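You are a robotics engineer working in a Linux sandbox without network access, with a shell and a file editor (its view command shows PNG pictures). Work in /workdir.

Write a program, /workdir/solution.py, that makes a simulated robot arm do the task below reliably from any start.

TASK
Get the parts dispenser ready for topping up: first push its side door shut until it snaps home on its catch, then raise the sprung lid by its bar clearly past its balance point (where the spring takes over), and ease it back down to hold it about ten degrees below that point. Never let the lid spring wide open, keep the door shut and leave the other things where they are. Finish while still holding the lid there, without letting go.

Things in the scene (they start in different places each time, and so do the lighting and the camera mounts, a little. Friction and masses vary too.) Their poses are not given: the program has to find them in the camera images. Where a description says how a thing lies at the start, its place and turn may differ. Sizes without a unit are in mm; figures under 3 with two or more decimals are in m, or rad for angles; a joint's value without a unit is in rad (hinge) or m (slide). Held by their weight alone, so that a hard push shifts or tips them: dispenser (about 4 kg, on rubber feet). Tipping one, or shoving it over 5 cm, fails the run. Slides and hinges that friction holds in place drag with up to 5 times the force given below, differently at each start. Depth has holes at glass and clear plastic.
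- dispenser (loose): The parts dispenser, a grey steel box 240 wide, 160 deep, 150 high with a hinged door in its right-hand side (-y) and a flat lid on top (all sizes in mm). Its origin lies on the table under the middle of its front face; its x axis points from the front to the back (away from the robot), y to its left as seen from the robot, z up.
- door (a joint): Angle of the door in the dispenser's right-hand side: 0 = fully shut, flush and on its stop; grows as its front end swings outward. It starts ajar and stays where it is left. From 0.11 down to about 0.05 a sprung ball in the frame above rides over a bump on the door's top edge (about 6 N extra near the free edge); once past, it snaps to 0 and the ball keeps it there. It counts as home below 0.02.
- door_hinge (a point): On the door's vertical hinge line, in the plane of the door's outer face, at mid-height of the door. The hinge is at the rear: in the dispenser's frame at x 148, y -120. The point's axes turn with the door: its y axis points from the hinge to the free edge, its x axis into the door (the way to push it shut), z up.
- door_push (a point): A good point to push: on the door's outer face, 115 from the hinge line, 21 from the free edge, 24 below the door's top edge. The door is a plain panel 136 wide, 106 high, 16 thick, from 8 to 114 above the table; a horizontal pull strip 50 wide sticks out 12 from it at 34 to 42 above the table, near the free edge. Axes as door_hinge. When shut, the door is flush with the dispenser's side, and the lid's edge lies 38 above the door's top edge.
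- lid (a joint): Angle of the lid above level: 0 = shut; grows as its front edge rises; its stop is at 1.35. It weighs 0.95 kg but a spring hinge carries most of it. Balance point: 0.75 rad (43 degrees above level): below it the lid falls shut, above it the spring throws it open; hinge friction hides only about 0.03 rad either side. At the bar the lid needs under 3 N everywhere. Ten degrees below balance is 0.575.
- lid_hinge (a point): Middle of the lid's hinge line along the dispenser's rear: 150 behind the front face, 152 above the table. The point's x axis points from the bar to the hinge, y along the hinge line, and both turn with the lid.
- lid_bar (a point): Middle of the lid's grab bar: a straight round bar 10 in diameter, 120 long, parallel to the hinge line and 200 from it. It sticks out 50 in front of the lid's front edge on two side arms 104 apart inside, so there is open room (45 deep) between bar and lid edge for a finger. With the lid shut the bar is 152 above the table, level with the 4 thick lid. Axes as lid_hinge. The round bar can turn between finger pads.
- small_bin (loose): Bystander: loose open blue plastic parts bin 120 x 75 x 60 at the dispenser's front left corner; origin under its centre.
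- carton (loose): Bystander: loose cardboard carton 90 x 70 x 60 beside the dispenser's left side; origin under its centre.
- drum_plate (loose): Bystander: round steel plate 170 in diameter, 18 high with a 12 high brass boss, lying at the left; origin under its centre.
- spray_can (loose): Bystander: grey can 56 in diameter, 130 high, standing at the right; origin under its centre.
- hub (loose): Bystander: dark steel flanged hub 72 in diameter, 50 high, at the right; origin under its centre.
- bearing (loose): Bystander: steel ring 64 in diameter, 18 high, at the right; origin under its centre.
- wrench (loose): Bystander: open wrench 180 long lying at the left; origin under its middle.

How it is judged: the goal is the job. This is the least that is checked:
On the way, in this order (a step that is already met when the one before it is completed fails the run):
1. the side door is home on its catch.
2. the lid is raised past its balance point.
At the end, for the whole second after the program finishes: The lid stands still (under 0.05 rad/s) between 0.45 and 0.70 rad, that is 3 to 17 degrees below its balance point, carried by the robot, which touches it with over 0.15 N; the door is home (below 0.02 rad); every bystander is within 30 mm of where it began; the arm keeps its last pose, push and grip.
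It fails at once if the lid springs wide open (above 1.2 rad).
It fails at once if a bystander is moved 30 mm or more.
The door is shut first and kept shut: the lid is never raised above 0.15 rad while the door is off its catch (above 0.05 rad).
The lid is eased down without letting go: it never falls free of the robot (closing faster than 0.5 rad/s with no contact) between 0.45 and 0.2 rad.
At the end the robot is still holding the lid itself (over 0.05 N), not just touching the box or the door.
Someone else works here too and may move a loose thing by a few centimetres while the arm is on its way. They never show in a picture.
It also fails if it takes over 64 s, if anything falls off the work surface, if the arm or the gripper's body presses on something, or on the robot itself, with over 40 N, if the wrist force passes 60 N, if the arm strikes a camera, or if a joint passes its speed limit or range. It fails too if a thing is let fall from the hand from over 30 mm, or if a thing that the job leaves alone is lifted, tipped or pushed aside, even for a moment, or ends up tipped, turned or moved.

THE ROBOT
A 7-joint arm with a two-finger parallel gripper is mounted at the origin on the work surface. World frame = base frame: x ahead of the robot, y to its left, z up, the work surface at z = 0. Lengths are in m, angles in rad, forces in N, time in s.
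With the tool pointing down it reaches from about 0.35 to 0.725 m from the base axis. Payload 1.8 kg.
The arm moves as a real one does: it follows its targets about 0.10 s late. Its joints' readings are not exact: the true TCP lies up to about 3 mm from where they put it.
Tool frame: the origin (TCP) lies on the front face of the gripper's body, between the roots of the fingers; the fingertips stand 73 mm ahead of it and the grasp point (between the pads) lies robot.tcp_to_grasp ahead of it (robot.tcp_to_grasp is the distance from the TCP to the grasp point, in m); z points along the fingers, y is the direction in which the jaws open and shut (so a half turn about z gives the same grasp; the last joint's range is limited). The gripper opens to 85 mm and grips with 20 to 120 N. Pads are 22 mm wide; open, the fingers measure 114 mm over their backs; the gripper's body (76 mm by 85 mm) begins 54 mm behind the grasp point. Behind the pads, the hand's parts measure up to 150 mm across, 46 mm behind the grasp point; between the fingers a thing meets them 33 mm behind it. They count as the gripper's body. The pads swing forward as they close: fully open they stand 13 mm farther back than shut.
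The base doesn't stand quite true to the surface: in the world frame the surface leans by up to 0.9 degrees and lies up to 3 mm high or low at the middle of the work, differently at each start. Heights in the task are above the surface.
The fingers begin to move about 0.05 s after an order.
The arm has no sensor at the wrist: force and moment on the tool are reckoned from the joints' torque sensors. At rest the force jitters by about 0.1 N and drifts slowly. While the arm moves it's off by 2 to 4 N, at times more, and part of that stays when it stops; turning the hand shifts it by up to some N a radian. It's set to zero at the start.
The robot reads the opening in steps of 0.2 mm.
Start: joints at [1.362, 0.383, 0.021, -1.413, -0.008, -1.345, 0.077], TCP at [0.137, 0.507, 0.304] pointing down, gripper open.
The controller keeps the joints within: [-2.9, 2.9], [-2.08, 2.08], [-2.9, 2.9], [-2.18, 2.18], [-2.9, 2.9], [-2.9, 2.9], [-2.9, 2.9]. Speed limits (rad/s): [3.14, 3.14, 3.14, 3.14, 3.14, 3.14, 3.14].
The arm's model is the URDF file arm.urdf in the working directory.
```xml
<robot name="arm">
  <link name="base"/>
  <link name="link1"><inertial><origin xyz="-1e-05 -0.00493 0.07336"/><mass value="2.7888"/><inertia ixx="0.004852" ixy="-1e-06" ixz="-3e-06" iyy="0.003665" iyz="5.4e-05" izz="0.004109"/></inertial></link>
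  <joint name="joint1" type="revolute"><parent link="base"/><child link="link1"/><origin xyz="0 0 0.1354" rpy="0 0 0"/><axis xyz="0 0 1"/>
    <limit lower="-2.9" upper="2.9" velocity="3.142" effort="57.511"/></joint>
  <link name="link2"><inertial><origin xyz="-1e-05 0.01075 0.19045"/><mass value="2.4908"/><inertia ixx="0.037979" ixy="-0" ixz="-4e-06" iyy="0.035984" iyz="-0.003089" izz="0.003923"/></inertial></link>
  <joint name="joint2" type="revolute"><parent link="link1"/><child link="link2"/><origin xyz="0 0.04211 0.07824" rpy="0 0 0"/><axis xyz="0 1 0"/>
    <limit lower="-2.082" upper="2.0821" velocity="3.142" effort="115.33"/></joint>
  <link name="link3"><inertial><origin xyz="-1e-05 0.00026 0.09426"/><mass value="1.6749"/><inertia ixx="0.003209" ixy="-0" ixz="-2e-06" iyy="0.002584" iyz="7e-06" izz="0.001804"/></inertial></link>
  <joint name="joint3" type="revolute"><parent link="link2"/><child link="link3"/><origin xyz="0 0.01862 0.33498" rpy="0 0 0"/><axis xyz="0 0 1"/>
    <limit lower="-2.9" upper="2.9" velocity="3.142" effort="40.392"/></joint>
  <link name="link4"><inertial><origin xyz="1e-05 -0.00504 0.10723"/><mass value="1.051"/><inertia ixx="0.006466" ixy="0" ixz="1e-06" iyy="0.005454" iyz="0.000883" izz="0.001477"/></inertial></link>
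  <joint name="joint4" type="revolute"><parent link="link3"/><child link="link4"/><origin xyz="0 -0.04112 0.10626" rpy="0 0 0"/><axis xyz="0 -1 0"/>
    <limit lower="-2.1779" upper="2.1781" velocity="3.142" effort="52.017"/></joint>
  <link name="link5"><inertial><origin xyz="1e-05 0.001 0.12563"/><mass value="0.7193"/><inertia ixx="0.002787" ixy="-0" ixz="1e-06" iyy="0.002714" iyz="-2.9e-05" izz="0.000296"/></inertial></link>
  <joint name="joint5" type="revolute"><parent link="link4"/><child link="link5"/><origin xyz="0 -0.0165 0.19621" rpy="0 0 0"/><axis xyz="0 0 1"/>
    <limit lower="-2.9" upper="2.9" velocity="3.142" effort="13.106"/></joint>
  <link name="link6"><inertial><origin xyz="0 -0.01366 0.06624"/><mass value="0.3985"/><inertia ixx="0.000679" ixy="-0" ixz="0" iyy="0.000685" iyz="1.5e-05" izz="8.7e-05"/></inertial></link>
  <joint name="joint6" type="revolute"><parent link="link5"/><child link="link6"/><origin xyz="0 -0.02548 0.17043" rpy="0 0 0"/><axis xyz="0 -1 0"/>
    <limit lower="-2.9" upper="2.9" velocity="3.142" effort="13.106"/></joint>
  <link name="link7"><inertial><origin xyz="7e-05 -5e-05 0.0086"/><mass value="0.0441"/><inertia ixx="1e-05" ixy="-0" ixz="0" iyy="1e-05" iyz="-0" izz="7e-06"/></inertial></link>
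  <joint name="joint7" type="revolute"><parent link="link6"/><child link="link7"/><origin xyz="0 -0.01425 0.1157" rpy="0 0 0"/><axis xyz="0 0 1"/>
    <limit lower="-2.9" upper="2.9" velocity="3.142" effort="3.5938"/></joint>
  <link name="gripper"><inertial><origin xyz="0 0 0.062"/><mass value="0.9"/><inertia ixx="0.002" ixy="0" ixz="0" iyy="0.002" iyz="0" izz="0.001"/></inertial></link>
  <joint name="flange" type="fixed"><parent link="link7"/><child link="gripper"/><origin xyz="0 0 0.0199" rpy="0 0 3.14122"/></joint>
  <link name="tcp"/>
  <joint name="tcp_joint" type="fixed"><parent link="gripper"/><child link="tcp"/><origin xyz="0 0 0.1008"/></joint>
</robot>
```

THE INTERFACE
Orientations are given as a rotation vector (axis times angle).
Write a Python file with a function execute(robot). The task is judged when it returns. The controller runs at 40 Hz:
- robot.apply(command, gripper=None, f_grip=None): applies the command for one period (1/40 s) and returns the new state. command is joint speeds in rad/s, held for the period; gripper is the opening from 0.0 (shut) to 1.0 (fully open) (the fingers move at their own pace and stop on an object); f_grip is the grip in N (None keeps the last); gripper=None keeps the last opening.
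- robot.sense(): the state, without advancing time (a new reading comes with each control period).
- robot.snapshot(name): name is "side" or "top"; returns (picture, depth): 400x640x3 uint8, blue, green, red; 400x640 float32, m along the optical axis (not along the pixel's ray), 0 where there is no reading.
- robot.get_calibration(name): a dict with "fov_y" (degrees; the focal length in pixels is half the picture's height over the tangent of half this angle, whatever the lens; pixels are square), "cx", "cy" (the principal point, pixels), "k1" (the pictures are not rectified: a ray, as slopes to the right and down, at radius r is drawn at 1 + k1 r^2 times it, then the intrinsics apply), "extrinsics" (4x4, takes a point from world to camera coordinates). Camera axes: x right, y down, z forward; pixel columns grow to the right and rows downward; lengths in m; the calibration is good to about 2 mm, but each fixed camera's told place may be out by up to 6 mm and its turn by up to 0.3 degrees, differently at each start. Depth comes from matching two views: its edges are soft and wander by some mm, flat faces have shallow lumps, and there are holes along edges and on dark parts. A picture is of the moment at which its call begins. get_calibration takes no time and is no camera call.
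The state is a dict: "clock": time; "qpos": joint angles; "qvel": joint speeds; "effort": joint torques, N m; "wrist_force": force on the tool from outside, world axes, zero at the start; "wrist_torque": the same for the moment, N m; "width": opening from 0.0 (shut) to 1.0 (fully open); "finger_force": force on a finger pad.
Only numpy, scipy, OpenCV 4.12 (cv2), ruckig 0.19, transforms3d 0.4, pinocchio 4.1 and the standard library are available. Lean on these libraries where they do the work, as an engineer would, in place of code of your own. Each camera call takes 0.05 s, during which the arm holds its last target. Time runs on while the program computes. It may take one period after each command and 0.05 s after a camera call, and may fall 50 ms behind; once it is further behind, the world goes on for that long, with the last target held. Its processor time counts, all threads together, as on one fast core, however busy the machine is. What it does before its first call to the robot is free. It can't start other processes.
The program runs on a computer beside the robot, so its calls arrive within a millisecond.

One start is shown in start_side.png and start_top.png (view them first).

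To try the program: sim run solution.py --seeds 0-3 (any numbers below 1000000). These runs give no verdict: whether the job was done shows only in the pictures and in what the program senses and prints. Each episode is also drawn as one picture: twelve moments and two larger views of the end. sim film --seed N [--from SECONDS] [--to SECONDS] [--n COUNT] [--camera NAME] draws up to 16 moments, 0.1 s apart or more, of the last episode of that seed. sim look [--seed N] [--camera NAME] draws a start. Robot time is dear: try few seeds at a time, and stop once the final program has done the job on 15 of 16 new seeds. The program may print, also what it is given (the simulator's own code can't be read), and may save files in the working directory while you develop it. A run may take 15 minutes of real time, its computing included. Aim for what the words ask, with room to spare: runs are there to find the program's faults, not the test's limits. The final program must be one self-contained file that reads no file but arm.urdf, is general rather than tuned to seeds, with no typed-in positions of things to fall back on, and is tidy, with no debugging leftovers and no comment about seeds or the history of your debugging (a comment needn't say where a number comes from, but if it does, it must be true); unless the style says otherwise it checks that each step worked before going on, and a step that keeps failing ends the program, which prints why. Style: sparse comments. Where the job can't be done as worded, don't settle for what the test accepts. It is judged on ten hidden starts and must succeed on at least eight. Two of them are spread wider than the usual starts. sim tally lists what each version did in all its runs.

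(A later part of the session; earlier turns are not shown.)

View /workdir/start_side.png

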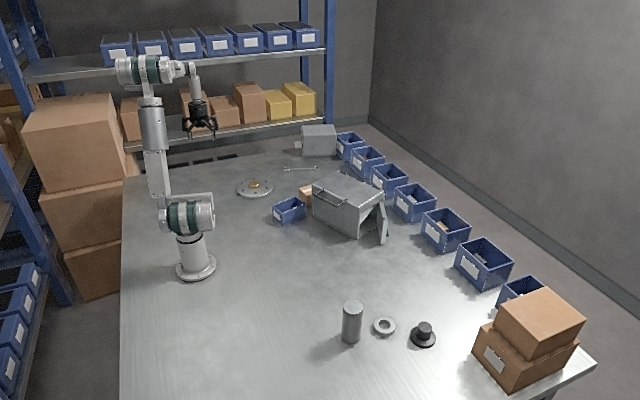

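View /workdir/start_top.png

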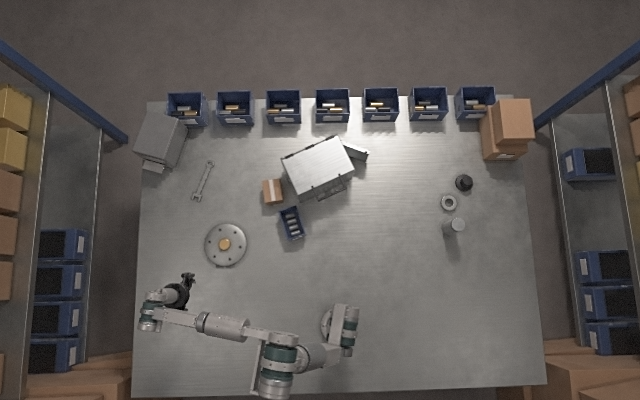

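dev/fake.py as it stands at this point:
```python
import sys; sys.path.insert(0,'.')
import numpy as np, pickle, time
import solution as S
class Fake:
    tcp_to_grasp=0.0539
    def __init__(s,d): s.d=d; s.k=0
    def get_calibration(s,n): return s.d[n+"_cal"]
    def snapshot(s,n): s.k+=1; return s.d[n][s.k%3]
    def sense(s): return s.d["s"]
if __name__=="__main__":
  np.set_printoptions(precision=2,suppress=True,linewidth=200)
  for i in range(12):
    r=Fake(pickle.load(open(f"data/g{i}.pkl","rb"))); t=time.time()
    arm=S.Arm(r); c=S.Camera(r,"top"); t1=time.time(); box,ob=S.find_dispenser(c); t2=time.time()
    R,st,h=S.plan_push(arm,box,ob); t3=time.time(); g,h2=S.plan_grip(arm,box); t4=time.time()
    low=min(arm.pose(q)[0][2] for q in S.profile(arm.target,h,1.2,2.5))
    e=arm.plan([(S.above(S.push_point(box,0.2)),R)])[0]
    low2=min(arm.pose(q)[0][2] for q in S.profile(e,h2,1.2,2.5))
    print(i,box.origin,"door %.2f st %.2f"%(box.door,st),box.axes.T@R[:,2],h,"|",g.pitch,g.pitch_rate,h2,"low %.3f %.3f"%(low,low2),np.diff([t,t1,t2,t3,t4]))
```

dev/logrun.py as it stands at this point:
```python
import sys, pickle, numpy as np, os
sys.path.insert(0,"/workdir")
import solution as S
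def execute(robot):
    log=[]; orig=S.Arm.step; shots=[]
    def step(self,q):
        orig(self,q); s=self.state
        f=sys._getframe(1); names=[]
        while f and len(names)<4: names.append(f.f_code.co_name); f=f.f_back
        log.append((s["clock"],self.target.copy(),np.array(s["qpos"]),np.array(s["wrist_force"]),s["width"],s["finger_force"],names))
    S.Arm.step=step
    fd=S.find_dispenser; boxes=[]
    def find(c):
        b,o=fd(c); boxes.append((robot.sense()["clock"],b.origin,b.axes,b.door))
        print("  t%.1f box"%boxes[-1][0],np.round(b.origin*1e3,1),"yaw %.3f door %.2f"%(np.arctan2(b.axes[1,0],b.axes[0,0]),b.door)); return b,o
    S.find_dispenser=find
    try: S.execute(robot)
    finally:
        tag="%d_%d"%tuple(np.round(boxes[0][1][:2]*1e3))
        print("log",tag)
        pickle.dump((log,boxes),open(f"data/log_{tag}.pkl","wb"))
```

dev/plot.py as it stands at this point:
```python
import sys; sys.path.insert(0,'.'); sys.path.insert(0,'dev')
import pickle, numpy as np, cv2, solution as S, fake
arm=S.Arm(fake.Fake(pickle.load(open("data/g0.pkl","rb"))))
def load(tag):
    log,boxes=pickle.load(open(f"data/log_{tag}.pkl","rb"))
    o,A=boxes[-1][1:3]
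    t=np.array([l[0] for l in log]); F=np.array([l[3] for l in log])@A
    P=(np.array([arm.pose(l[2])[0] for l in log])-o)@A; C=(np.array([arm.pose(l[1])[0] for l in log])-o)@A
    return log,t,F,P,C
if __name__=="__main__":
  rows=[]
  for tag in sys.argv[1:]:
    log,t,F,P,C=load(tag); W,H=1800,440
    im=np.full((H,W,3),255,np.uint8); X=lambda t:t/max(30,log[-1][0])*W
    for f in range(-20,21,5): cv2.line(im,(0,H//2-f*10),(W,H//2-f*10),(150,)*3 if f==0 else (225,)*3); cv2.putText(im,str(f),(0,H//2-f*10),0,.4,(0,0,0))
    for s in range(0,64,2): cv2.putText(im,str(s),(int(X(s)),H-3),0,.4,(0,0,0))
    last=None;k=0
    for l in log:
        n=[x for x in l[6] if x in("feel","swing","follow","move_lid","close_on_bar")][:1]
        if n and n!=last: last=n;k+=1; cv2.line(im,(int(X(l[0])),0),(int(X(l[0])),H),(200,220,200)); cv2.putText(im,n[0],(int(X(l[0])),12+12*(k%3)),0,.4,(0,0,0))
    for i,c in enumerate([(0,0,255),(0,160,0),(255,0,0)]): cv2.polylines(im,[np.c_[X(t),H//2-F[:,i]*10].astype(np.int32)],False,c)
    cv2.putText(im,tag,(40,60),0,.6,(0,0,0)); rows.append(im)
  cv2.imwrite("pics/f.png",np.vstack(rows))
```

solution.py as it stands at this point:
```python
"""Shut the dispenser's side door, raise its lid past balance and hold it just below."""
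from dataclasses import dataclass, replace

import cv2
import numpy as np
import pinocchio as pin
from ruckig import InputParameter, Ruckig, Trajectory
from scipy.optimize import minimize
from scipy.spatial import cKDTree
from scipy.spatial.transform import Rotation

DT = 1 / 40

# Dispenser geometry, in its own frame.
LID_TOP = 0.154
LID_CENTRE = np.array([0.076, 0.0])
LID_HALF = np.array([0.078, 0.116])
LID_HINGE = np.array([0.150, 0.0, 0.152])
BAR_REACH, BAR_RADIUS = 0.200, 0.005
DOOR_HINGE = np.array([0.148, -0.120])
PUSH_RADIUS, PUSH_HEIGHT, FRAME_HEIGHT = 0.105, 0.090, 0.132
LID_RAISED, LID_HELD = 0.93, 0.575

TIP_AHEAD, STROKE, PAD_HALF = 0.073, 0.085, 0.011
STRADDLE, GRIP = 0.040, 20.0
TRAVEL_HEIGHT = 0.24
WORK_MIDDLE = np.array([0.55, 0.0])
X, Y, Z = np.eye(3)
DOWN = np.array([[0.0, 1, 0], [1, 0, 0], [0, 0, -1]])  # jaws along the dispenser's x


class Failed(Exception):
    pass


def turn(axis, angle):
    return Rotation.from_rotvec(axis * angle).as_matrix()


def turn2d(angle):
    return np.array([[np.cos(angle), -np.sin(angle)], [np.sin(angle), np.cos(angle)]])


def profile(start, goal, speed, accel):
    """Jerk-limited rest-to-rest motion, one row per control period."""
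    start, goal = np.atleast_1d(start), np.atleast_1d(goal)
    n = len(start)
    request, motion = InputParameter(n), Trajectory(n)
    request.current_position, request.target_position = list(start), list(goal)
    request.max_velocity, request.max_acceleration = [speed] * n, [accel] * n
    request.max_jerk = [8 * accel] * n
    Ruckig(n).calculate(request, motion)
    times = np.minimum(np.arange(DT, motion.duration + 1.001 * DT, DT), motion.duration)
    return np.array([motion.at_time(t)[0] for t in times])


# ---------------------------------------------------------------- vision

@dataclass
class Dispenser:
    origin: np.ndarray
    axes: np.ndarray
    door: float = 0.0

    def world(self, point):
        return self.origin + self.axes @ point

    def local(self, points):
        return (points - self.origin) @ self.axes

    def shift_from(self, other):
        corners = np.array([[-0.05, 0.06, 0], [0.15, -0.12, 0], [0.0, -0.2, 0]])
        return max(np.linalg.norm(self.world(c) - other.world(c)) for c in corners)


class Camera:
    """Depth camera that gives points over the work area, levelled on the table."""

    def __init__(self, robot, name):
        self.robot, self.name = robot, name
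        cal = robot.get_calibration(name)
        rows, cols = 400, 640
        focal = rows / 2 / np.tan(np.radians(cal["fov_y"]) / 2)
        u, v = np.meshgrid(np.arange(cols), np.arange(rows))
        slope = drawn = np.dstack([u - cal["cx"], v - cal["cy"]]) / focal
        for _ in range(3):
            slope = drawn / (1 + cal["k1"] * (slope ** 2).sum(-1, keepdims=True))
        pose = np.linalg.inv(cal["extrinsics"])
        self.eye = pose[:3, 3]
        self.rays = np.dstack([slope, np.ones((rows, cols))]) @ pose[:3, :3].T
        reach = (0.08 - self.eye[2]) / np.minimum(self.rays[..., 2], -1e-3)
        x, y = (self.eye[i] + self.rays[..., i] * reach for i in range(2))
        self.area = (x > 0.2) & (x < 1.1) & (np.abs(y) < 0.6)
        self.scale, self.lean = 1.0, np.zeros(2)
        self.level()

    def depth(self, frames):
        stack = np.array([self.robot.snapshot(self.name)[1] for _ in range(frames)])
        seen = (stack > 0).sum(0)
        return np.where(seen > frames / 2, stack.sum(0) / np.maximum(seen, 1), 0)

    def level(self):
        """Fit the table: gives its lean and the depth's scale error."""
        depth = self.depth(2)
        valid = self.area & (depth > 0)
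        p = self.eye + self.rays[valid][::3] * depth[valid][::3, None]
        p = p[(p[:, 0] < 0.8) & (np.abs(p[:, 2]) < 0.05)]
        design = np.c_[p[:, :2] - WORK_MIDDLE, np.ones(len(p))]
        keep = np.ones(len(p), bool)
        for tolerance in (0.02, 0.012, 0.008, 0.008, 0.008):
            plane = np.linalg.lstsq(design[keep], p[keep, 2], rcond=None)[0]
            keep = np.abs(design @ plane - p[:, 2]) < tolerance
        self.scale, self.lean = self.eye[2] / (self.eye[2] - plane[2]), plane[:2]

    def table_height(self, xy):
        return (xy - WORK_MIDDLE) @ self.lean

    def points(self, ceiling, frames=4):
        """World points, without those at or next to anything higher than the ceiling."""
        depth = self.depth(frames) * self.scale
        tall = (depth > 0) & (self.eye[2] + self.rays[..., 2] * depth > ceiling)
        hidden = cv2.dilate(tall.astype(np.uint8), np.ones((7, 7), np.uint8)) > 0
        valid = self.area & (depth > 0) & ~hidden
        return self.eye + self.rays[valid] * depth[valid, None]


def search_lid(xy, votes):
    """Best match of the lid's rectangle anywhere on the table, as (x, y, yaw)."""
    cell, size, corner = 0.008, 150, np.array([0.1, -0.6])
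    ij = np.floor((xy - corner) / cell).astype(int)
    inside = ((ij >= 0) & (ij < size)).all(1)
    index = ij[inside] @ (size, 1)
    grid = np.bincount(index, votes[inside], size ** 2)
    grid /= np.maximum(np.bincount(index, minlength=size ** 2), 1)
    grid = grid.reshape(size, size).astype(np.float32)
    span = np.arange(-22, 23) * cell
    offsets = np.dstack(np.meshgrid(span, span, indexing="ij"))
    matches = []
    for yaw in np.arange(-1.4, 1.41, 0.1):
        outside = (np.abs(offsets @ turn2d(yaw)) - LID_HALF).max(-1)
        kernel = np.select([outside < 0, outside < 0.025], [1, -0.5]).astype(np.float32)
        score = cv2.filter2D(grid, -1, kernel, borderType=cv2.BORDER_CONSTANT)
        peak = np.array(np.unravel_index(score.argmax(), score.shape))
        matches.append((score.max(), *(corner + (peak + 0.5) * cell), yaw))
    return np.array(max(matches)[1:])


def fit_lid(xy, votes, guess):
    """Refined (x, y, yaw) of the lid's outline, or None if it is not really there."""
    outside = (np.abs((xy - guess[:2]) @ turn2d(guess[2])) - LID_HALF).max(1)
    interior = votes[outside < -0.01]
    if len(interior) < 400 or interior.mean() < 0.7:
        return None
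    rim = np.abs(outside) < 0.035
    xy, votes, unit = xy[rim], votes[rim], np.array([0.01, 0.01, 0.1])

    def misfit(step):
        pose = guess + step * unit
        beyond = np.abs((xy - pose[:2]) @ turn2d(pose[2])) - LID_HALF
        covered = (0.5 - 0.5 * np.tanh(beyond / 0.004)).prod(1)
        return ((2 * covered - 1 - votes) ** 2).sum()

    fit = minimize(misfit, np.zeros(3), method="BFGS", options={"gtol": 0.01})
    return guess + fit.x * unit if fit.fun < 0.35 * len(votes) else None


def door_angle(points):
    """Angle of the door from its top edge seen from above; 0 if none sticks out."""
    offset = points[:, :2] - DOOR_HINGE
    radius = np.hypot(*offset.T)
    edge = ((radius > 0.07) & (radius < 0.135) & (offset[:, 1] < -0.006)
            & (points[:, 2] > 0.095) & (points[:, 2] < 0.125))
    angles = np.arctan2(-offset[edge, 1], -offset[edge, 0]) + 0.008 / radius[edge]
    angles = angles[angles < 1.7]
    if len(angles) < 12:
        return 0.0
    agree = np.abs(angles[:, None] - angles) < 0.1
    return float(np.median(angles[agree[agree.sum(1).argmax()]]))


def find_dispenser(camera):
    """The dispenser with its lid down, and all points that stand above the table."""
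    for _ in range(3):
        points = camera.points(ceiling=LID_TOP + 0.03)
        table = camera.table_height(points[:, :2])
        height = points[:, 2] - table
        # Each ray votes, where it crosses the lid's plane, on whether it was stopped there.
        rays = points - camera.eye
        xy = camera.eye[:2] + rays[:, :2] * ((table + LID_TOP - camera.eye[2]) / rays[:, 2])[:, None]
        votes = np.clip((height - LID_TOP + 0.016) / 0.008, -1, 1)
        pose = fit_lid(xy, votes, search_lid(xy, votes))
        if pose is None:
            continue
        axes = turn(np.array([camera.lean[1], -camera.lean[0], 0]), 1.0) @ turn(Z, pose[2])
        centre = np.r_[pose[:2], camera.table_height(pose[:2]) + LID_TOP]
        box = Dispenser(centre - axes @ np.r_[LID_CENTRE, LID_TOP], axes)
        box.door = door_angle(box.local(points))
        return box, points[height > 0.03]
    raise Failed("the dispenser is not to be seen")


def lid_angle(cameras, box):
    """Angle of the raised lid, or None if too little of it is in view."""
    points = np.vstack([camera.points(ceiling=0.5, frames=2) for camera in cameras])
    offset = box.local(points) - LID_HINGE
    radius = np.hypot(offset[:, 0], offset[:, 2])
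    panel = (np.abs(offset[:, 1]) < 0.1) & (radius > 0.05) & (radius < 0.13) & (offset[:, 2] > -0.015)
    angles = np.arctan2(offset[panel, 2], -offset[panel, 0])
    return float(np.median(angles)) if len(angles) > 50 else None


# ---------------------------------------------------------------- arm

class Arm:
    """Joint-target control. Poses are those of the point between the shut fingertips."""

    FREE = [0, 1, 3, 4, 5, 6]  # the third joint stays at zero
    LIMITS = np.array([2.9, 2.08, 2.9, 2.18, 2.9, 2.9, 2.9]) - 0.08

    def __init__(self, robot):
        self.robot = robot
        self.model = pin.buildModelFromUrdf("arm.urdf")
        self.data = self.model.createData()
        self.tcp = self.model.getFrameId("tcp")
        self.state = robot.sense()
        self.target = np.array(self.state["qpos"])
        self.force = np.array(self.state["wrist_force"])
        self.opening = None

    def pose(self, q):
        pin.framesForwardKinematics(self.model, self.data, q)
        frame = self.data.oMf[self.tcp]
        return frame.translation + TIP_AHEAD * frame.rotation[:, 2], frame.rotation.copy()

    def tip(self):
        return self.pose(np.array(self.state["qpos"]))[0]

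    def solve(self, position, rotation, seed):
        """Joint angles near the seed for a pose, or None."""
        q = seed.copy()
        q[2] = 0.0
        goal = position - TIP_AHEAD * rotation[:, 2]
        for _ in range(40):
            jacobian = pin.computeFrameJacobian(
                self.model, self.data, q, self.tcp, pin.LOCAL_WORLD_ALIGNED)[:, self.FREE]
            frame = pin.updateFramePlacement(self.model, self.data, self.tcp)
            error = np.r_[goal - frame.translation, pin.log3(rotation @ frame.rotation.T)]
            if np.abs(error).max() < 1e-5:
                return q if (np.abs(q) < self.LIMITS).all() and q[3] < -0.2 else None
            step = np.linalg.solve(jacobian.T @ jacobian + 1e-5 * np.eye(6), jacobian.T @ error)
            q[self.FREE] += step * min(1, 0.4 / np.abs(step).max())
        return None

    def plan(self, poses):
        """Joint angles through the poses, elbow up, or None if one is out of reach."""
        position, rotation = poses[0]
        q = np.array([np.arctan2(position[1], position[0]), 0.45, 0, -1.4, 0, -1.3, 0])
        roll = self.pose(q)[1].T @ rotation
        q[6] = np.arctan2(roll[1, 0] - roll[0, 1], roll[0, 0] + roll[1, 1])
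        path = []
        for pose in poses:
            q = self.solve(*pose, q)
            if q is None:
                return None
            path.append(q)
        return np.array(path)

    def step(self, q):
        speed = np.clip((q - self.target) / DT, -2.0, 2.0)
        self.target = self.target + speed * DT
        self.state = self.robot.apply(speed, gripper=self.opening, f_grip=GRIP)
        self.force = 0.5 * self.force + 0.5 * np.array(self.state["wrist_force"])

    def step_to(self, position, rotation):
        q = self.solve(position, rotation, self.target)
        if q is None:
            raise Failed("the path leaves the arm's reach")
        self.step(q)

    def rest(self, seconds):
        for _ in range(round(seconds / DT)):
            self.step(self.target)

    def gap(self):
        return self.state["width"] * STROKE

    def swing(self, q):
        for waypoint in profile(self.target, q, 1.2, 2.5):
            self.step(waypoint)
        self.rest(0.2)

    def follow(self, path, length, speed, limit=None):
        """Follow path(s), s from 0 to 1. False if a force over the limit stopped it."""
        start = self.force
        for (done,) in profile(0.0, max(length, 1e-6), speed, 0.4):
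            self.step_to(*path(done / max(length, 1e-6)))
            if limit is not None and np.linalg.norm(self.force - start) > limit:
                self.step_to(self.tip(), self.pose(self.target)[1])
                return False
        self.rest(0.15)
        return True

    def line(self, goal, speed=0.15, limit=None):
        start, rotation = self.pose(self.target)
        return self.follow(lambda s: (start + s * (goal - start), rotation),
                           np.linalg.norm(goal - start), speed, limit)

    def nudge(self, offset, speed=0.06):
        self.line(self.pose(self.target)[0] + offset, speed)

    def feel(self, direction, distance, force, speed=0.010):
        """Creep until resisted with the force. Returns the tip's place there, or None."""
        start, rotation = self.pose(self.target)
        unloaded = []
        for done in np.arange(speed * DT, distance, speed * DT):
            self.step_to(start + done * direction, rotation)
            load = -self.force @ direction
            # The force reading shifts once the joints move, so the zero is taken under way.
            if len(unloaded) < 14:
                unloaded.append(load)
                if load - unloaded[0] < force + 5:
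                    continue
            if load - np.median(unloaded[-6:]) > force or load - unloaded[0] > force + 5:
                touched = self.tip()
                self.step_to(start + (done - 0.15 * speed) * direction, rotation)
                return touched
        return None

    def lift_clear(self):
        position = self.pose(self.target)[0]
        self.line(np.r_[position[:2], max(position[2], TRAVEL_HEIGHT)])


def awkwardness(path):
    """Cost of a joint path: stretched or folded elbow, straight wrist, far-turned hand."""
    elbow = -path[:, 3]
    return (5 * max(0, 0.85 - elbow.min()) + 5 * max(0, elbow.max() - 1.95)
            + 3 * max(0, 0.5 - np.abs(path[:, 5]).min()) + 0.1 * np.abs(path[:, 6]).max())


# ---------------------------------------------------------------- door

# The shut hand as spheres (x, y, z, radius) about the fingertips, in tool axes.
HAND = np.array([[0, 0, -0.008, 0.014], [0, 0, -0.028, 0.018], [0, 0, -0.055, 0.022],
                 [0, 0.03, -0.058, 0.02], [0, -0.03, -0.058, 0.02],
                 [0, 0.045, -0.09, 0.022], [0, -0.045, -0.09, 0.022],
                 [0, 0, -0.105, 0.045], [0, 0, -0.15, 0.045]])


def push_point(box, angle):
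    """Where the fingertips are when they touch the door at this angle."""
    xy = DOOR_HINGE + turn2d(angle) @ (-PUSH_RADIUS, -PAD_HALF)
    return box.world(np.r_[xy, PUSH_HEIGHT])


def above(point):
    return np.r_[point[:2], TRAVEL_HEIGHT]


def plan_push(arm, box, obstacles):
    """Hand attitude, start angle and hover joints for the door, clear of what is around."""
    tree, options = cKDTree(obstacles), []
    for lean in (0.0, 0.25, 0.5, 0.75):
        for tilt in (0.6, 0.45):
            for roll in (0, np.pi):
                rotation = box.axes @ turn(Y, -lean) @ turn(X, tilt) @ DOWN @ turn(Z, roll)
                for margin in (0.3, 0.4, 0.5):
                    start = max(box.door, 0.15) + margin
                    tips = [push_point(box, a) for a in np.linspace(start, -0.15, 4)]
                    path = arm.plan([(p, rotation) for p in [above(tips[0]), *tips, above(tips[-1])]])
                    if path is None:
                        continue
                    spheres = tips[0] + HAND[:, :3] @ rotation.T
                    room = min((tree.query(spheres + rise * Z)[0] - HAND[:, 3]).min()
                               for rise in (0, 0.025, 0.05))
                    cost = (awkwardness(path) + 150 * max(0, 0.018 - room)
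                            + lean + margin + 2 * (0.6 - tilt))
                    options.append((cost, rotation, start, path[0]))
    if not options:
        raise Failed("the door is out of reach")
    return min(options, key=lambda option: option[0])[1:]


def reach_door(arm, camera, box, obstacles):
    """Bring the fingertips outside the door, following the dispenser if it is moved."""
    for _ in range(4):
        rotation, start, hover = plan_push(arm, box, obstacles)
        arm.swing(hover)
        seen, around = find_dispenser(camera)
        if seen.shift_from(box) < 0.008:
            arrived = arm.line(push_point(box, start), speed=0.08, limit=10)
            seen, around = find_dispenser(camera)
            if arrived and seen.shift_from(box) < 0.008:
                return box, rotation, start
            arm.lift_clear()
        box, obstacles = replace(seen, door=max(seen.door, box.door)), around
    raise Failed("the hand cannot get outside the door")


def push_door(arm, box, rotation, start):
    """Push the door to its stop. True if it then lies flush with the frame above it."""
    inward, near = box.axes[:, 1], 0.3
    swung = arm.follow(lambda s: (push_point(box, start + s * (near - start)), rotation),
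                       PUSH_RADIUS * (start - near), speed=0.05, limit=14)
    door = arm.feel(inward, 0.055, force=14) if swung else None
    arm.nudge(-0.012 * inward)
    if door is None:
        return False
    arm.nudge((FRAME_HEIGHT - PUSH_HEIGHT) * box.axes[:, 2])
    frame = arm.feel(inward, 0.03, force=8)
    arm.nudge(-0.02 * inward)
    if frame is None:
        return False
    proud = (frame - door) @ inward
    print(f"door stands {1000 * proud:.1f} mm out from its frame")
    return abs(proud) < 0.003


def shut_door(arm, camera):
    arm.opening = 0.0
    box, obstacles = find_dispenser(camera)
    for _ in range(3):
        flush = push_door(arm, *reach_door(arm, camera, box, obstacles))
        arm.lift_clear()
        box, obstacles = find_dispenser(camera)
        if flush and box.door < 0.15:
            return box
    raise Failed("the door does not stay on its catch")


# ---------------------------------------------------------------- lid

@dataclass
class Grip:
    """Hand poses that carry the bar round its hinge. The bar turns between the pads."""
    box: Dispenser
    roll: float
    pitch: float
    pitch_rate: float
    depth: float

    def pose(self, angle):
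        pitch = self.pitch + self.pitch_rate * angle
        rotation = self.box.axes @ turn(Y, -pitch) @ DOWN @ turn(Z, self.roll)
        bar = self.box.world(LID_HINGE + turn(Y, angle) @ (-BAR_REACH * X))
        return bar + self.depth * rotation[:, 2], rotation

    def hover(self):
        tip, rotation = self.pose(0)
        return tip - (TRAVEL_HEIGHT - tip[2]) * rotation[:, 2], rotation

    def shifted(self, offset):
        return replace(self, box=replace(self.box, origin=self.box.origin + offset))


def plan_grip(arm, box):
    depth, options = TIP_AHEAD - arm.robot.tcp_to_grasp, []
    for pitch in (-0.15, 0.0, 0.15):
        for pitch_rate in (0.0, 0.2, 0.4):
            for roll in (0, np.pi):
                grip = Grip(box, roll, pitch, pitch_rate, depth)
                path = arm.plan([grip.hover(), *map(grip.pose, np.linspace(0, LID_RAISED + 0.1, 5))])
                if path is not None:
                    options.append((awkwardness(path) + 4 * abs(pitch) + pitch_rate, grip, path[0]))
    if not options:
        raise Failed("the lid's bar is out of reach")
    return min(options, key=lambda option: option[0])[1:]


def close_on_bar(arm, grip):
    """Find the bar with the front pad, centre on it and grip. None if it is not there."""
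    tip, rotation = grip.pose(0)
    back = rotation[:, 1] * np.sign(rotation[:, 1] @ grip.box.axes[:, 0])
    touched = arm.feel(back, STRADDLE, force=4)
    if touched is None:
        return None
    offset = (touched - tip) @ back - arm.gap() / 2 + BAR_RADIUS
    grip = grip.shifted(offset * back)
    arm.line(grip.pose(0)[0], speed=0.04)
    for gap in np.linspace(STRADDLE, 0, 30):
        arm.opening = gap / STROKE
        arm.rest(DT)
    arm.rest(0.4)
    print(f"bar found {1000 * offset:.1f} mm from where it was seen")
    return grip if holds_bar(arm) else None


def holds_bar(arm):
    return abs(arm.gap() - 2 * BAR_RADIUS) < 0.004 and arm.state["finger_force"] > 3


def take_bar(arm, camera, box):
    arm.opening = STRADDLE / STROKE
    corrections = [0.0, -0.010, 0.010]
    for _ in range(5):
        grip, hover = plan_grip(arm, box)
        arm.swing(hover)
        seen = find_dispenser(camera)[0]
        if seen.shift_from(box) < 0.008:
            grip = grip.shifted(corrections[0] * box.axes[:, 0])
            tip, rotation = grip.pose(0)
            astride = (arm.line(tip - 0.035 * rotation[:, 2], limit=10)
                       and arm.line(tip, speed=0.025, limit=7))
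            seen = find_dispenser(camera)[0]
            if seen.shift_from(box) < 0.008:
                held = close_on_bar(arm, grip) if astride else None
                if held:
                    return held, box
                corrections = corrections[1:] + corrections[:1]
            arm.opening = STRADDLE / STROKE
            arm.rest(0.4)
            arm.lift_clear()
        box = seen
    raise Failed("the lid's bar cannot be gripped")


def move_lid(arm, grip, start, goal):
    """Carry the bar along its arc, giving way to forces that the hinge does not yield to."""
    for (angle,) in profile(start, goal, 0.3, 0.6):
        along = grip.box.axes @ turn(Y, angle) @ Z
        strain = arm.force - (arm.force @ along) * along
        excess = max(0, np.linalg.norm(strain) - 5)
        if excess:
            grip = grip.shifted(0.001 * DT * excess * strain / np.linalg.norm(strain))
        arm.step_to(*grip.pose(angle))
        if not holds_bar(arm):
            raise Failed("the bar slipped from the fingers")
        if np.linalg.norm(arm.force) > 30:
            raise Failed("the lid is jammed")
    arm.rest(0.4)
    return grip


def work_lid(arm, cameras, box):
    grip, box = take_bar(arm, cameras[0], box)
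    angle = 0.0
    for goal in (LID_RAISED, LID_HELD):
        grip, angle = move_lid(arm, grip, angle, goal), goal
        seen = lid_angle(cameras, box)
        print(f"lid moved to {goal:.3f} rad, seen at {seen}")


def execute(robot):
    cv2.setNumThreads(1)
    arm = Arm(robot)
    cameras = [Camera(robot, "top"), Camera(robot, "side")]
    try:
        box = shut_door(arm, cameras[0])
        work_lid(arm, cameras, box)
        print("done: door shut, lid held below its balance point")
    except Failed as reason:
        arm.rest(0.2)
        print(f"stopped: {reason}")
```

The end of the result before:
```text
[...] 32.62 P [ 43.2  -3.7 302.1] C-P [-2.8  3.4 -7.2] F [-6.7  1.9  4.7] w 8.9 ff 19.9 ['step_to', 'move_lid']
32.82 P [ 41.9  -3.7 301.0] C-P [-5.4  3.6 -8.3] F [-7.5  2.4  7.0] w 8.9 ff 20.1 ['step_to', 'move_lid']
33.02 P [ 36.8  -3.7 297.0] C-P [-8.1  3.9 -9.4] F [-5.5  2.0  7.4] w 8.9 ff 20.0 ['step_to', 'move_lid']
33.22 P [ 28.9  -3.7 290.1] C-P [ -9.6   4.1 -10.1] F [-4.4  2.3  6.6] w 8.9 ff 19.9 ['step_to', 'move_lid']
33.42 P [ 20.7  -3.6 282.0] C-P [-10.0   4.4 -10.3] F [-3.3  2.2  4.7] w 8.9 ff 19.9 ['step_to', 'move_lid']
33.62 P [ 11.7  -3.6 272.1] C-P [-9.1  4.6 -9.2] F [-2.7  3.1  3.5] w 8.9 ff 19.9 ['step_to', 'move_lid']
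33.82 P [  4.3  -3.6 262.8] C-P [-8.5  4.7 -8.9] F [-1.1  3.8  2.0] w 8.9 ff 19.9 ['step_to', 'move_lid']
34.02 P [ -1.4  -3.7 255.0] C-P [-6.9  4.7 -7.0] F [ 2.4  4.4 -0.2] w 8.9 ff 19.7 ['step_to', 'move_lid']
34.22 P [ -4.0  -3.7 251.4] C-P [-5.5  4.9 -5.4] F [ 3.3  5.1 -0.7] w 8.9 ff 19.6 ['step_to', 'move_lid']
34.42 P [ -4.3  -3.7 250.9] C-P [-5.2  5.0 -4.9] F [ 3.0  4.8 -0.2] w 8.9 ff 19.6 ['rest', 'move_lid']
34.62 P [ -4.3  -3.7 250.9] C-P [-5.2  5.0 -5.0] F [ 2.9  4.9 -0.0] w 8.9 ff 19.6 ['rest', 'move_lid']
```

```bash
cd /workdir; python3 - <<'E'
import sys; sys.path.insert(0,'dev')
from plot import *
np.set_printoptions(precision=1,suppress=True,linewidth=200,floatmode="fixed")
for tag in ("539_47","562_113"):
    log,t,F,P,C=load(tag)
    print(tag)
    for i in range(1,len(log)-1):
        if log[i][6][0]=="rest" and log[i+1][6][0]!="rest": print("%.1f"%t[i],(log[i][1]-log[i][2])*1e3,(C[i]-P[i])*1e3,P[i]*1e3,log[i][6][1:3])
    T=np.array([l[1] for l in log]);Q=np.array([l[2] for l in log])
    for lag in range(2,7): print(lag,np.std((T[10-lag:90-lag]-Q[10:90]),0)*1e3)
E
```

```text
539_47
3.0 [-3.1  5.7  0.9 -2.6 11.2  2.6 -5.6] [ 1.0  1.6 -2.5] [  95.5 -214.0  244.3] ['swing', 'reach_door']
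5.5 [ 0.8  5.9  5.3 -4.0  6.9  2.6 -2.9] [-1.1  4.8 -3.4] [  98.5 -218.5   93.4] ['follow', 'line']
7.6 [ 0.6  5.8  5.7 -3.6  8.2  3.1 -2.8] [-1.2  4.8 -2.9] [  51.2 -165.8   92.9] ['follow', 'push_door']
12.8 [-1.1  8.4  6.0 -3.3  7.9  0.2 -3.7] [-2.2  4.2 -4.1] [  52.7 -132.9   94.1] ['follow', 'line']
14.0 [ 1.3  5.9  3.8 -3.7  8.1  2.5 -3.0] [-1.4  4.2 -3.2] [  51.8 -133.0  135.2] ['follow', 'line']
16.1 [-4.0  7.5 -2.1 -4.9  2.2  2.8 -2.1] [-1.1 -2.8 -5.2] [  51.5 -135.0  137.2] ['follow', 'line']
17.4 [ 1.1  5.6  5.1 -3.6  7.5  2.7 -3.2] [-0.6  4.8 -3.0] [  50.3 -141.7  244.0] ['follow', 'line']
20.4 [-0.2  6.1  5.5 -3.9 -1.4  2.8 -1.3] [-1.2  1.6 -4.6] [-47.7  -1.2 243.8] ['swing', 'take_bar']
21.8 [ 1.3  6.2  5.5 -4.3  7.8  3.1 -3.1] [-4.0  3.8 -5.1] [-44.9  -3.4 173.0] ['follow', 'line']
23.6 [ 0.8  5.8  4.9 -3.9  7.3  2.7 -2.9] [-3.9  3.0 -4.7] [-45.0  -2.6 137.6] ['follow', 'line']
27.1 [-0.3  7.1  4.9 -1.2 -1.3  7.7 -2.6] [ 0.2  2.5 -4.1] [-48.9  -2.1 137.0] ['close_on_bar', 'take_bar']
31.2 [-0.5  9.1  4.4 -6.6  4.4  2.6 -3.3] [-1.8  2.5 -8.0] [ 31.8  -2.8 302.4] ['move_lid', 'work_lid']
2 [14.3  0.2  4.8  0.2 11.6  0.2  5.7]
3 [ 5.9  0.2  4.8  0.2 11.9  0.2  3.2]
4 [ 2.8  0.2  4.8  0.2 12.1  0.2  4.0]
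5 [10.8  0.2  4.8  0.2 12.3  0.2  6.7]
6 [18.9  0.2  4.8  0.2 12.3  0.2  9.8]
562_113
2.8 [-1.6  5.6  1.0 -2.8 17.7 -0.5  3.9] [ 0.2  4.5 -1.7] [  77.0 -206.7  242.5] ['swing', 'reach_door']
5.4 [ 1.1  5.8  5.1 -4.0 10.6  0.3  5.0] [-1.3  6.3 -2.9] [  80.6 -208.4   92.9] ['follow', 'line']
7.0 [ 1.7  5.7  5.8 -3.8 11.8  0.4  5.1] [-1.6  7.0 -2.5] [  50.8 -168.3   92.5] ['follow', 'push_door']
12.5 [-0.0 10.6  8.7 -4.0 23.2 -3.5  4.8] [-2.8 10.5 -3.7] [  52.4 -137.3   93.7] ['follow', 'line']
13.6 [ 1.6  5.8  5.2 -3.6 27.2  0.2  4.4] [-0.7 10.4 -0.8] [  50.3 -137.2  132.8] ['follow', 'line']
15.9 [ 0.2  9.4  2.8 -5.0  7.7  2.0  9.1] [-1.9  3.4 -5.8] [  51.4 -137.2  137.8] ['follow', 'line']
17.3 [ 2.2  5.5  4.7 -3.6 11.1  0.4  4.8] [-1.1  6.5 -2.6] [  49.1 -140.4  243.0] ['follow', 'line']
20.3 [ 0.6  6.0  5.3 -5.7  3.7  5.0  5.4] [-2.1  3.3 -5.6] [-47.6  -2.3 244.7] ['swing', 'take_bar']
21.7 [ 2.4  6.1  5.2 -4.0 11.0  0.3  5.0] [-5.1  5.0 -5.3] [-44.5  -4.0 173.2] ['follow', 'line']
23.4 [ 1.9  5.7  4.7 -3.9 11.2  0.4  5.0] [-5.1  4.4 -5.0] [-44.6  -3.3 137.9] ['follow', 'line']
28.1 [ 0.7  7.7  5.1 -0.1  1.5  8.5  5.1] [ 0.2  4.2 -4.5] [-36.6  -3.3 137.4] ['close_on_bar', 'take_bar']
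32.3 [ 0.1  7.8  4.5 -5.5  5.9  0.5  2.5] [-2.1  3.3 -7.2] [ 43.2  -3.7 302.1] ['move_lid', 'work_lid']
2 [17.6  0.7  5.0  1.5 12.0  1.5  8.7]
3 [ 7.2  0.3  5.0  0.7 12.0  1.1  2.6]
4 [ 3.5  0.6  5.0  0.4 12.4  1.0  4.1]
5 [13.5  1.1  5.0  0.9 12.9  1.0 10.0]
6 [23.5  1.6  5.0  1.5 13.5  1.2 15.8]
```

```bash
cd /workdir; python3 - <<'E'
s=open("solution.py").read()
def sub(a,b):
    global s
    assert s.count(a)==1,a
    s=s.replace(a,b)
def between(a,b,new):
    global s
    i=s.index(a); j=s.index(b,i) if b else len(s)
    s=s[:i]+new+s[j:]

sub("""TIP_AHEAD, STROKE, PAD_HALF = 0.073, 0.085, 0.011
STRADDLE, GRIP = 0.040, 20.0
""","""TIP_AHEAD, STROKE, PAD_HALF, FINGER_THICK = 0.073, 0.085, 0.011, 0.0145
STRADDLE, GRIP_DEPTH, GRIP_FORCE = 0.038, 0.021, 20.0
BAR_STANDOFF = 0.045
""")
sub("""    def shift_from(self, other):
        corners = np.array([[-0.05, 0.06, 0], [0.15, -0.12, 0], [0.0, -0.2, 0]])
        return max(np.linalg.norm(self.world(c) - other.world(c)) for c in corners)
""","""    def moved_from(self, other):
        marks = np.array([[-0.05, 0, 0], [0.15, -0.12, 0], [0.04, -0.16, 0]])
        return max(np.linalg.norm(self.world(m) - other.world(m)) for m in marks) > 0.008
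""")
between("def lid_angle(","# ------",'''def lid_angle(camera, box):
    """Angle of the raised lid, or None if too little of it is in view."""
    offset = box.local(camera.points(ceiling=0.32)) - LID_HINGE
    radius = np.hypot(offset[:, 0], offset[:, 2])
    panel = ((np.abs(offset[:, 1]) < 0.105) & (radius > 0.05) & (radius < 0.13)
             & (offset[:, 2] > -0.015))
    angles = np.arctan2(offset[panel, 2], -offset[panel, 0]) - 0.002 / radius[panel]
    return float(np.median(angles)) if len(angles) > 50 else None


''')
sub("""        self.force = np.array(self.state["wrist_force"])
        self.opening""","""        self.trim, self.trim_sent = np.zeros(7), np.zeros(7)
        self.force = np.array(self.state["wrist_force"])
        self.opening""")
sub("""        self.state = self.robot.apply(speed, gripper=self.opening, f_grip=GRIP)
""","""        speed += (self.trim - self.trim_sent) / DT
        self.trim_sent = self.trim
        self.state = self.robot.apply(speed, gripper=self.opening, f_grip=GRIP_FORCE)
""")
sub("""    def gap(self):""",'''    def settle(self):
        """Trim out the offset between targets and joints. Only for when nothing is touched."""
        self.rest(0.15)
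        self.trim = self.trim + np.clip(self.target - self.state["qpos"], -0.02, 0.02)
        self.rest(0.15)

    def gap(self):''')
sub("""            self.step(waypoint)
        self.rest(0.2)
""","""            self.step(waypoint)
        self.rest(0.1)
        self.settle()
""")
between("    def nudge(","    def lift_clear",'''    def feel(self, direction, distance, force, back_off, speed=0.015):
        """Creep until stopped by the force, then back off. The place touched, or None."""
        start, rotation = self.pose(self.target)
        loads, places, touched = [], [], None
        for done in np.arange(speed * DT, distance, speed * DT):
            self.step_to(start + done * direction, rotation)
            loads.append(-self.force @ direction)
            places.append(self.tip())
            # The force reading shifts once the joints move, so its zero is taken under way.
            if len(loads) > 14:
                load = loads[-1] - np.median(loads[8:14])
                stalled = (places[-1] - places[-5]) @ direction < 2 * speed * DT
                if load > force + (0 if stalled else 4):
                    touched = places[-1]
                    break
        self.line(start + ((places[-1] - start) @ direction - back_off) * direction)
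        return touched

''')
between("def plan_push(","# ---------------------------------------------------------------- lid",'''def clearance(obstacles, tip, rotation):
    """Least room round the hand on the last of its way down to this place."""
    spheres = tip + HAND[:, :3] @ rotation.T
    return min((obstacles.query(spheres + rise * Z)[0] - HAND[:, 3]).min()
               for rise in (0, 0.025, 0.05))


def plan_push(arm, box, obstacles):
    """Hand attitude, start angle and hover joints for the door, clear of what is around."""
    options = []
    for lean, tilt, roll, margin in product((0, 0.25, 0.5, 0.75), (0.6, 0.45), (0, np.pi),
                                            (0.35, 0.45, 0.55)):
        # Tilted towards the door, the gripper's body stays clear of the lid's edge.
        rotation = box.axes @ turn(Y, -lean) @ turn(X, tilt) @ DOWN @ turn(Z, roll)
        start = max(box.door, 0.15) + margin
        tips = [push_point(box, angle) for angle in np.linspace(start, -0.3, 4)]
        path = arm.plan([(p, rotation) for p in [above(tips[0]), *tips, above(tips[-2])]])
        if path is not None:
            crowding = max(0, 0.018 - clearance(obstacles, tips[0], rotation))
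            cost = awkwardness(path) + 150 * crowding + lean + margin - 2 * tilt
            options.append((cost, rotation, start, path[0]))
    if not options:
        raise Failed("the door is out of reach")
    return min(options, key=lambda option: option[0])[1:]


def reach_door(arm, camera, box, obstacles):
    """Bring the fingertips outside the door, starting afresh if things are moved."""
    for _ in range(4):
        rotation, start, hover = plan_push(arm, box, obstacles)
        tip = push_point(box, start)
        wanted = min(0.01, clearance(obstacles, tip, rotation) - 0.005)
        arm.swing(hover)
        seen, obstacles = find_dispenser(camera)
        if not seen.moved_from(box) and clearance(obstacles, tip, rotation) > wanted:
            arrived = arm.line(tip, speed=0.09, limit=10)
            if arrived and not find_dispenser(camera)[0].moved_from(box):
                arm.settle()
                return box, rotation, start
            arm.lift_clear()
            seen, obstacles = find_dispenser(camera)
        print("the way to the door has changed: planning again")
        box = replace(seen, door=max(seen.door, box.door))
    raise Failed("the hand cannot get outside the door")


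def push_door(arm, box, rotation, start, force):
    """Push the door to its stop. True if it then lies flush with the frame above it."""
    inward, near = box.axes[:, 1], 0.33
    arm.follow(lambda s: (push_point(box, start + s * (near - start)), rotation),
               PUSH_RADIUS * (start - near), speed=0.05, limit=force)
    door = arm.feel(inward, 0.055 + 0.0018 * force, force, back_off=0.016)
    if door is None:
        return False
    arm.line(arm.pose(arm.target)[0] + (FRAME_HEIGHT - PUSH_HEIGHT) * box.axes[:, 2])
    frame = arm.feel(inward, 0.045, force=5, back_off=0.02)
    if frame is None:
        return False
    proud = (frame - door) @ inward
    print(f"door stands {1000 * proud:.1f} mm out from its frame")
    return abs(proud) < 0.003


def shut_door(arm, camera):
    arm.opening = 0.0
    box, obstacles = find_dispenser(camera)
    for force in (14, 17, 19):
        flush = push_door(arm, *reach_door(arm, camera, box, obstacles), force)
        arm.lift_clear()
        box, obstacles = find_dispenser(camera)
        if flush and box.door < 0.2:
            return box
        print("the door is not home")
    raise Failed("the door does not stay on its catch")


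''')
sub("from dataclasses import dataclass, replace\n","from dataclasses import dataclass, replace\nfrom itertools import product\n")
sub("return box, points[height > 0.03]","return box, cKDTree(points[height > 0.03])")
sub("and all points that stand above the table.","and a tree of the points that stand above the table.")
between("@dataclass\nclass Grip",None,'''@dataclass
class Grip:
    """Hand poses that carry the bar round its hinge. The bar turns between the pads."""
    box: Dispenser
    roll: float
    pitch: float
    pitch_rate: float

    def pose(self, angle):
        pitch = self.pitch + self.pitch_rate * angle
        rotation = self.box.axes @ turn(Y, -pitch) @ DOWN @ turn(Z, self.roll)
        bar = self.box.world(LID_HINGE + turn(Y, angle) @ (-BAR_REACH * X))
        return bar + GRIP_DEPTH * rotation[:, 2], rotation

    def angle(self, tip, rotation):
        offset = self.box.local(tip - GRIP_DEPTH * rotation[:, 2]) - LID_HINGE
        return np.arctan2(offset[2], -offset[0])

    def rearward(self):
        return self.box.axes @ turn(Y, -self.pitch) @ X

    def near(self, front, up):
        """Fingertips this far in front of and above their place on the shut lid's bar."""
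        tip, rotation = self.pose(0)
        return tip - front * self.rearward() - up * rotation[:, 2]

    def shifted(self, offset):
        return replace(self, box=replace(self.box, origin=self.box.origin + offset))


def plan_grip(arm, box):
    options = []
    for pitch, pitch_rate, roll in product((-0.15, 0, 0.15), (0, 0.2, 0.4), (0, np.pi)):
        grip = Grip(box, roll, pitch, pitch_rate)
        approach = [(grip.near(BAR_STANDOFF, up), grip.pose(0)[1]) for up in (0.11, 0)]
        path = arm.plan(approach + [grip.pose(a) for a in np.linspace(0, LID_RAISED + 0.1, 5)])
        if path is not None:
            options.append((awkwardness(path) + 4 * abs(pitch) + pitch_rate, grip, path[0]))
    if not options:
        raise Failed("the lid's bar is out of reach")
    return min(options, key=lambda option: option[0])[1:]


def holds_bar(arm):
    return abs(arm.gap() - 2 * BAR_RADIUS) < 0.004 and arm.state["finger_force"] > 3


def try_grip(arm, camera, grip):
    """Feel for the bar with the shut fingers, straddle it and grip. None if that fails."""
    box, rearward = grip.box, grip.rearward()

    def in_place():
        return not find_dispenser(camera)[0].moved_from(box)

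    if not (in_place() and arm.line(grip.near(BAR_STANDOFF, 0), speed=0.09, limit=10) and in_place()):
        return None
    arm.settle()
    touched = arm.feel(rearward, BAR_STANDOFF + 0.01, force=4, back_off=0.008)
    if touched is None:
        return None
    offset = (touched - grip.near(0, 0)) @ rearward + FINGER_THICK + BAR_RADIUS
    print(f"bar felt {1000 * offset:.1f} mm behind where it was seen")
    grip = grip.shifted(offset * rearward)
    arm.line(grip.near(FINGER_THICK + BAR_RADIUS + 0.008, 0.042))
    arm.opening = STRADDLE / STROKE
    arm.line(grip.near(0, 0.042))
    if not (in_place() and arm.line(grip.near(0, 0), speed=0.04, limit=8)):
        return None
    arm.settle()
    for gap in np.linspace(STRADDLE, 0, 24):
        arm.opening = gap / STROKE
        arm.rest(DT)
    arm.rest(0.4)
    if not holds_bar(arm):
        arm.opening = STRADDLE / STROKE
        arm.rest(0.5)
        return None
    return grip


def take_bar(arm, camera, box):
    for _ in range(4):
        grip, hover = plan_grip(arm, box)
        arm.opening = 0.0
        arm.swing(hover)
        grip = try_grip(arm, camera, grip)
        if grip is not None:
            return grip, box
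        print("the bar is not where it was seen: looking again")
        arm.lift_clear()
        box = find_dispenser(camera)[0]
    raise Failed("the lid's bar cannot be gripped")


def carry_bar(arm, grip, start, goal):
    """Move the bar along its arc, giving way to forces that the hinge does not yield to."""
    for (angle,) in profile(start, goal, 0.3, 0.6):
        along = grip.box.axes @ turn(Y, angle) @ Z
        strain = arm.force - (arm.force @ along) * along
        size = np.linalg.norm(strain)
        if size > 5:
            grip = grip.shifted(0.001 * DT * (size - 5) * strain / size)
        arm.step_to(*grip.pose(angle))
        if not holds_bar(arm):
            raise Failed("the bar slipped from the fingers")
        if np.linalg.norm(arm.force) > 30:
            raise Failed("the lid is jammed")
    arm.rest(0.4)
    return grip


def work_lid(arm, camera, box):
    grip, box = take_bar(arm, camera, box)
    ordered = 0.0
    for goal in (LID_RAISED, LID_HELD):
        reached = ordered
        for _ in range(3):
            start, ordered = ordered, ordered + goal - reached
            grip = carry_bar(arm, grip, start, ordered)
            reached = grip.angle(arm.tip(), grip.pose(ordered)[1])
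            if abs(reached - goal) < 0.04:
                break
        seen = lid_angle(camera, box)
        sighting = "hidden from the camera" if seen is None else f"{seen:.3f} by the camera"
        print(f"lid at {reached:.3f} rad by the arm, {sighting}")
        if abs(reached - goal) >= 0.04 or (seen is not None and abs(seen - goal) > 0.15):
            raise Failed(f"the lid does not come to {goal} rad")
    arm.rest(0.5)


def execute(robot):
    cv2.setNumThreads(1)
    arm, camera = Arm(robot), Camera(robot, "top")
    try:
        work_lid(arm, camera, shut_door(arm, camera))
        print("done: door shut, lid held below its balance point")
    except Failed as reason:
        arm.rest(0.2)
        print(f"stopped: {reason}")
''')
open("solution.py","w").write(s)
E
sed -i 's/"close_on_bar")/"try_grip","carry_bar")/' dev/plot.py
sed -i 's/^def execute(robot):/np.set_printoptions(suppress=True)\ndef execute(robot):/' dev/logrun.py
OMP_NUM_THREADS=1 python3 dev/fake.py | cut -c1-190 && sim run dev/logrun.py --seeds 2-5
```

```text
0 [0.54 0.05 0.  ] door 0.68 st 1.03 [-0.    0.56 -0.83] [-0.61  0.52  0.   -1.27  0.61 -1.47  1.34] | 0 0 [ 0.26  0.24  0.   -1.57  0.01 -1.32 -0.83] low 0.219 0.228 [0.05 0.09 0.06 0.02]
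1 [ 0.55  0.14 -0.  ] door 0.59 st 0.94 [ 0.56  0.56 -0.6 ] [-0.35  0.76  0.   -1.01  0.94 -1.37  0.45] | 0 0 [ 0.32  0.29  0.   -1.51  0.   -1.35  1.55] low 0.208 0.215 [0.05 0.08 0.06 0.02
2 [ 0.48  0.08 -0.  ] door 0.39 st 0.74 [-0.    0.56 -0.83] [-0.41  0.73  0.   -0.91  0.53 -1.78  1.09] | 0 0 [ 0.26  0.07  0.   -1.79 -0.   -1.26 -1.41] low 0.226 0.238 [0.04 0.08 0.05 0.02
3 [0.56 0.11 0.  ] door 0.49 st 0.84 [ 0.    0.56 -0.83] [-0.43  0.59  0.   -1.16  0.59 -1.51  1.38] | 0 0 [ 0.36  0.32  0.   -1.47  0.01 -1.36 -0.91] low 0.220 0.229 [0.04 0.08 0.05 0.02]
4 [0.59 0.06 0.  ] door 0.60 st 0.95 [ 0.2   0.56 -0.8 ] [-0.51  0.65  0.   -1.07  0.66 -1.42  1.1 ] | 0 0.2 [ 0.22  0.32  0.   -1.48  0.01 -1.34 -1.14] low 0.219 0.227 [0.05 0.08 0.06 0.02]
5 [0.59 0.19 0.  ] door 0.33 st 0.68 [-0.    0.56 -0.83] [-0.26  0.64  0.   -1.08  0.61 -1.5   1.43] | 0 0.2 [ 0.45  0.4   0.   -1.35  0.01 -1.39 -0.93] low 0.223 0.229 [0.04 0.08 0.06 0.02]
6 [0.53 0.08 0.  ] door 0.74 st 1.09 [ 0.2   0.56 -0.8 ] [-0.44  0.77  0.   -0.86  0.63 -1.61  1.02] | 0 0 [ 0.25  0.21  0.   -1.62  0.   -1.32 -1.35] low 0.225 0.231 [0.04 0.08 0.06 0.02]
7 [0.56 0.05 0.  ] door 0.49 st 0.84 [ 0.2   0.56 -0.8 ] [-0.47  0.79  0.   -0.83  0.65 -1.63  0.99] | 0 0 [ 0.17  0.24  0.   -1.59  0.01 -1.31 -1.44] low 0.224 0.232 [0.04 0.08 0.05 0.02]
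8 [ 0.56  0.15 -0.  ] door 0.72 st 1.07 [ 0.56  0.56 -0.6 ] [-0.33  0.79  0.   -0.95  0.94 -1.38  0.48] | 0 0.2 [ 0.33  0.3   0.   -1.5   0.   -1.35  1.57] low 0.212 0.214 [0.04 0.08 0.06 0.
9 [ 0.55  0.07 -0.  ] door 0.66 st 1.01 [ 0.56  0.56 -0.6 ] [-0.44  0.87  0.   -0.8   0.91 -1.54  0.45] | 0 0 [ 0.16  0.25  0.   -1.58 -0.   -1.33  1.36] low 0.214 0.218 [0.04 0.08 0.06 0.02
10 [ 0.6  -0.03 -0.  ] door 0.56 st 0.91 [ 0.4   0.56 -0.72] [-0.62  0.78  0.   -0.89  0.77 -1.43  0.82] | 0 0.2 [ 0.03  0.36  0.   -1.42  0.01 -1.37 -1.43] low 0.219 0.223 [0.04 0.08 0.06 0
11 [ 0.52 -0.04  0.  ] door 0.40 st 0.75 [-0.    0.56 -0.83] [-0.76  0.42  0.   -1.43  0.6  -1.4   1.32] | 0 0 [ 0.12  0.21  0.   -1.62 -0.01 -1.31 -0.79] low 0.221 0.227 [0.04 0.09 0.05 0.0
seed 2: ran (37.9 s)
  peaks (forces smoothed over 0.04 s; joint_speed as a share of its limit): {'wrist_N': 18.18, 'joint_speed': 0.4}
  printed:
      t0.3 box [587.1  55.8   0.8] yaw -0.222 door 0.59
      t3.1 box [586.8  55.8   0.8] yaw -0.213 door 0.62
      t5.5 box [587.2  56.2   0.8] yaw -0.215 door 0.60
    door stands -0.3 mm out from its frame
      t16.9 box [587.4  56.3   0.8] yaw -0.216 door 0.00
      t20.0 box [587.3  57.    0.8] yaw -0.215 door 0.00
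      t21.9 box [587.8  58.2   0.9] yaw -0.223 door 0.00
    bar felt -2.4 mm behind where it was seen
      t26.6 box [587.4  57.2   0.8] yaw -0.220 door 0.00
    lid at 0.932 rad by the arm, 0.974 by the camera
    lid at 0.575 rad by the arm, 0.595 by the camera
    done: door shut, lid held below its balance point
    log 587_56
seed 3: ran (38.18 s)
  peaks (forces smoothed over 0.04 s; joint_speed as a share of its limit): {'wrist_N': 18.01, 'joint_speed': 0.39}
  printed:
      t0.3 box [481.3  74.4  -1. ] yaw 0.106 door 0.39
      t3.0 box [480.8  73.6  -1. ] yaw 0.110 door 0.39
      t5.4 box [480.9  73.2  -1. ] yaw 0.110 door 0.38
    door stands -0.5 mm out from its frame
      t16.6 box [480.8  74.7  -1. ] yaw 0.108 door 0.00
      t19.9 box [479.7  72.4  -1. ] yaw 0.122 door 0.00
      t21.9 box [481.1  73.7  -1. ] yaw 0.111 door 0.00
    bar felt 2.3 mm behind where it was seen
      t26.9 box [480.6  74.1  -1. ] yaw 0.111 door 0.00
    lid at 0.937 rad by the arm, 0.947 by the camera
    lid at 0.578 rad by the arm, 0.581 by the camera
    done: door shut, lid held below its balance point
    log 481_74
seed 4: ran (37.88 s, 0.05 s of it while the program computed)
  peaks (forces smoothed over 0.04 s; joint_speed as a share of its limit): {'wrist_N': 17.7, 'joint_speed': 0.39}
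  printed:
      t0.3 box [554.5 144.4  -0.5] yaw 0.331 door 0.59
      t3.0 box [554.8 144.7  -0.5] yaw 0.332 door 0.59
      t5.4 box [554.2 145.1  -0.5] yaw 0.333 door 0.60
    door stands -0.5 mm out from its frame
      t17.1 box [554.6 145.4  -0.5] yaw 0.329 door 0.00
      t19.3 box [554.  144.4  -0.5] yaw 0.335 door 0.00
      t21.2 box [553.9 144.2  -0.5] yaw 0.339 door 0.00
    bar felt 8.2 mm behind where it was seen
      t26.6 box [553.5 145.2  -0.5] yaw 0.329 door 0.00
    lid at 0.946 rad by the arm, 0.942 by the camera
    lid at 0.596 rad by the arm, 0.595 by the camera
    done: door shut, lid held below its balance point
    log 554_144
seed 5: ran (38.57 s, 0.12 s of it while the program computed)
  peaks (forces smoothed over 0.04 s; joint_speed as a share of its limit): {'wrist_N': 23.24, 'joint_speed': 0.4}
  printed:
      t0.3 box [589.4 190.2   2.6] yaw -0.187 door 0.33
      t3.0 box [589.9 190.    2.6] yaw -0.189 door 0.32
      t5.4 box [589.9 191.    2.6] yaw -0.195 door 0.33
    door stands -0.4 mm out from its frame
      t16.8 box [589.4 189.7   2.6] yaw -0.188 door 0.00
      t20.0 box [589.4 189.9   2.6] yaw -0.188 door 0.00
      t21.9 box [589.8 190.    2.6] yaw -0.189 door 0.00
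    bar felt 7.4 mm behind where it was seen
      t27.3 box [589.9 190.1   2.6] yaw -0.188 door 0.00
    lid at 0.938 rad by the arm, 0.958 by the camera
    lid at 0.577 rad by the arm, 0.581 by the camera
    done: door shut, lid held below its balance point
    log 589_190
seed 2 drawn, picture: /workdir/pics/film_18_2.png
seed 3 drawn, picture: /workdir/pics/film_18_3.png
seed 4 drawn, picture: /workdir/pics/film_18_4.png
seed 5 drawn, picture: /workdir/pics/film_18_5.png
4 run
```

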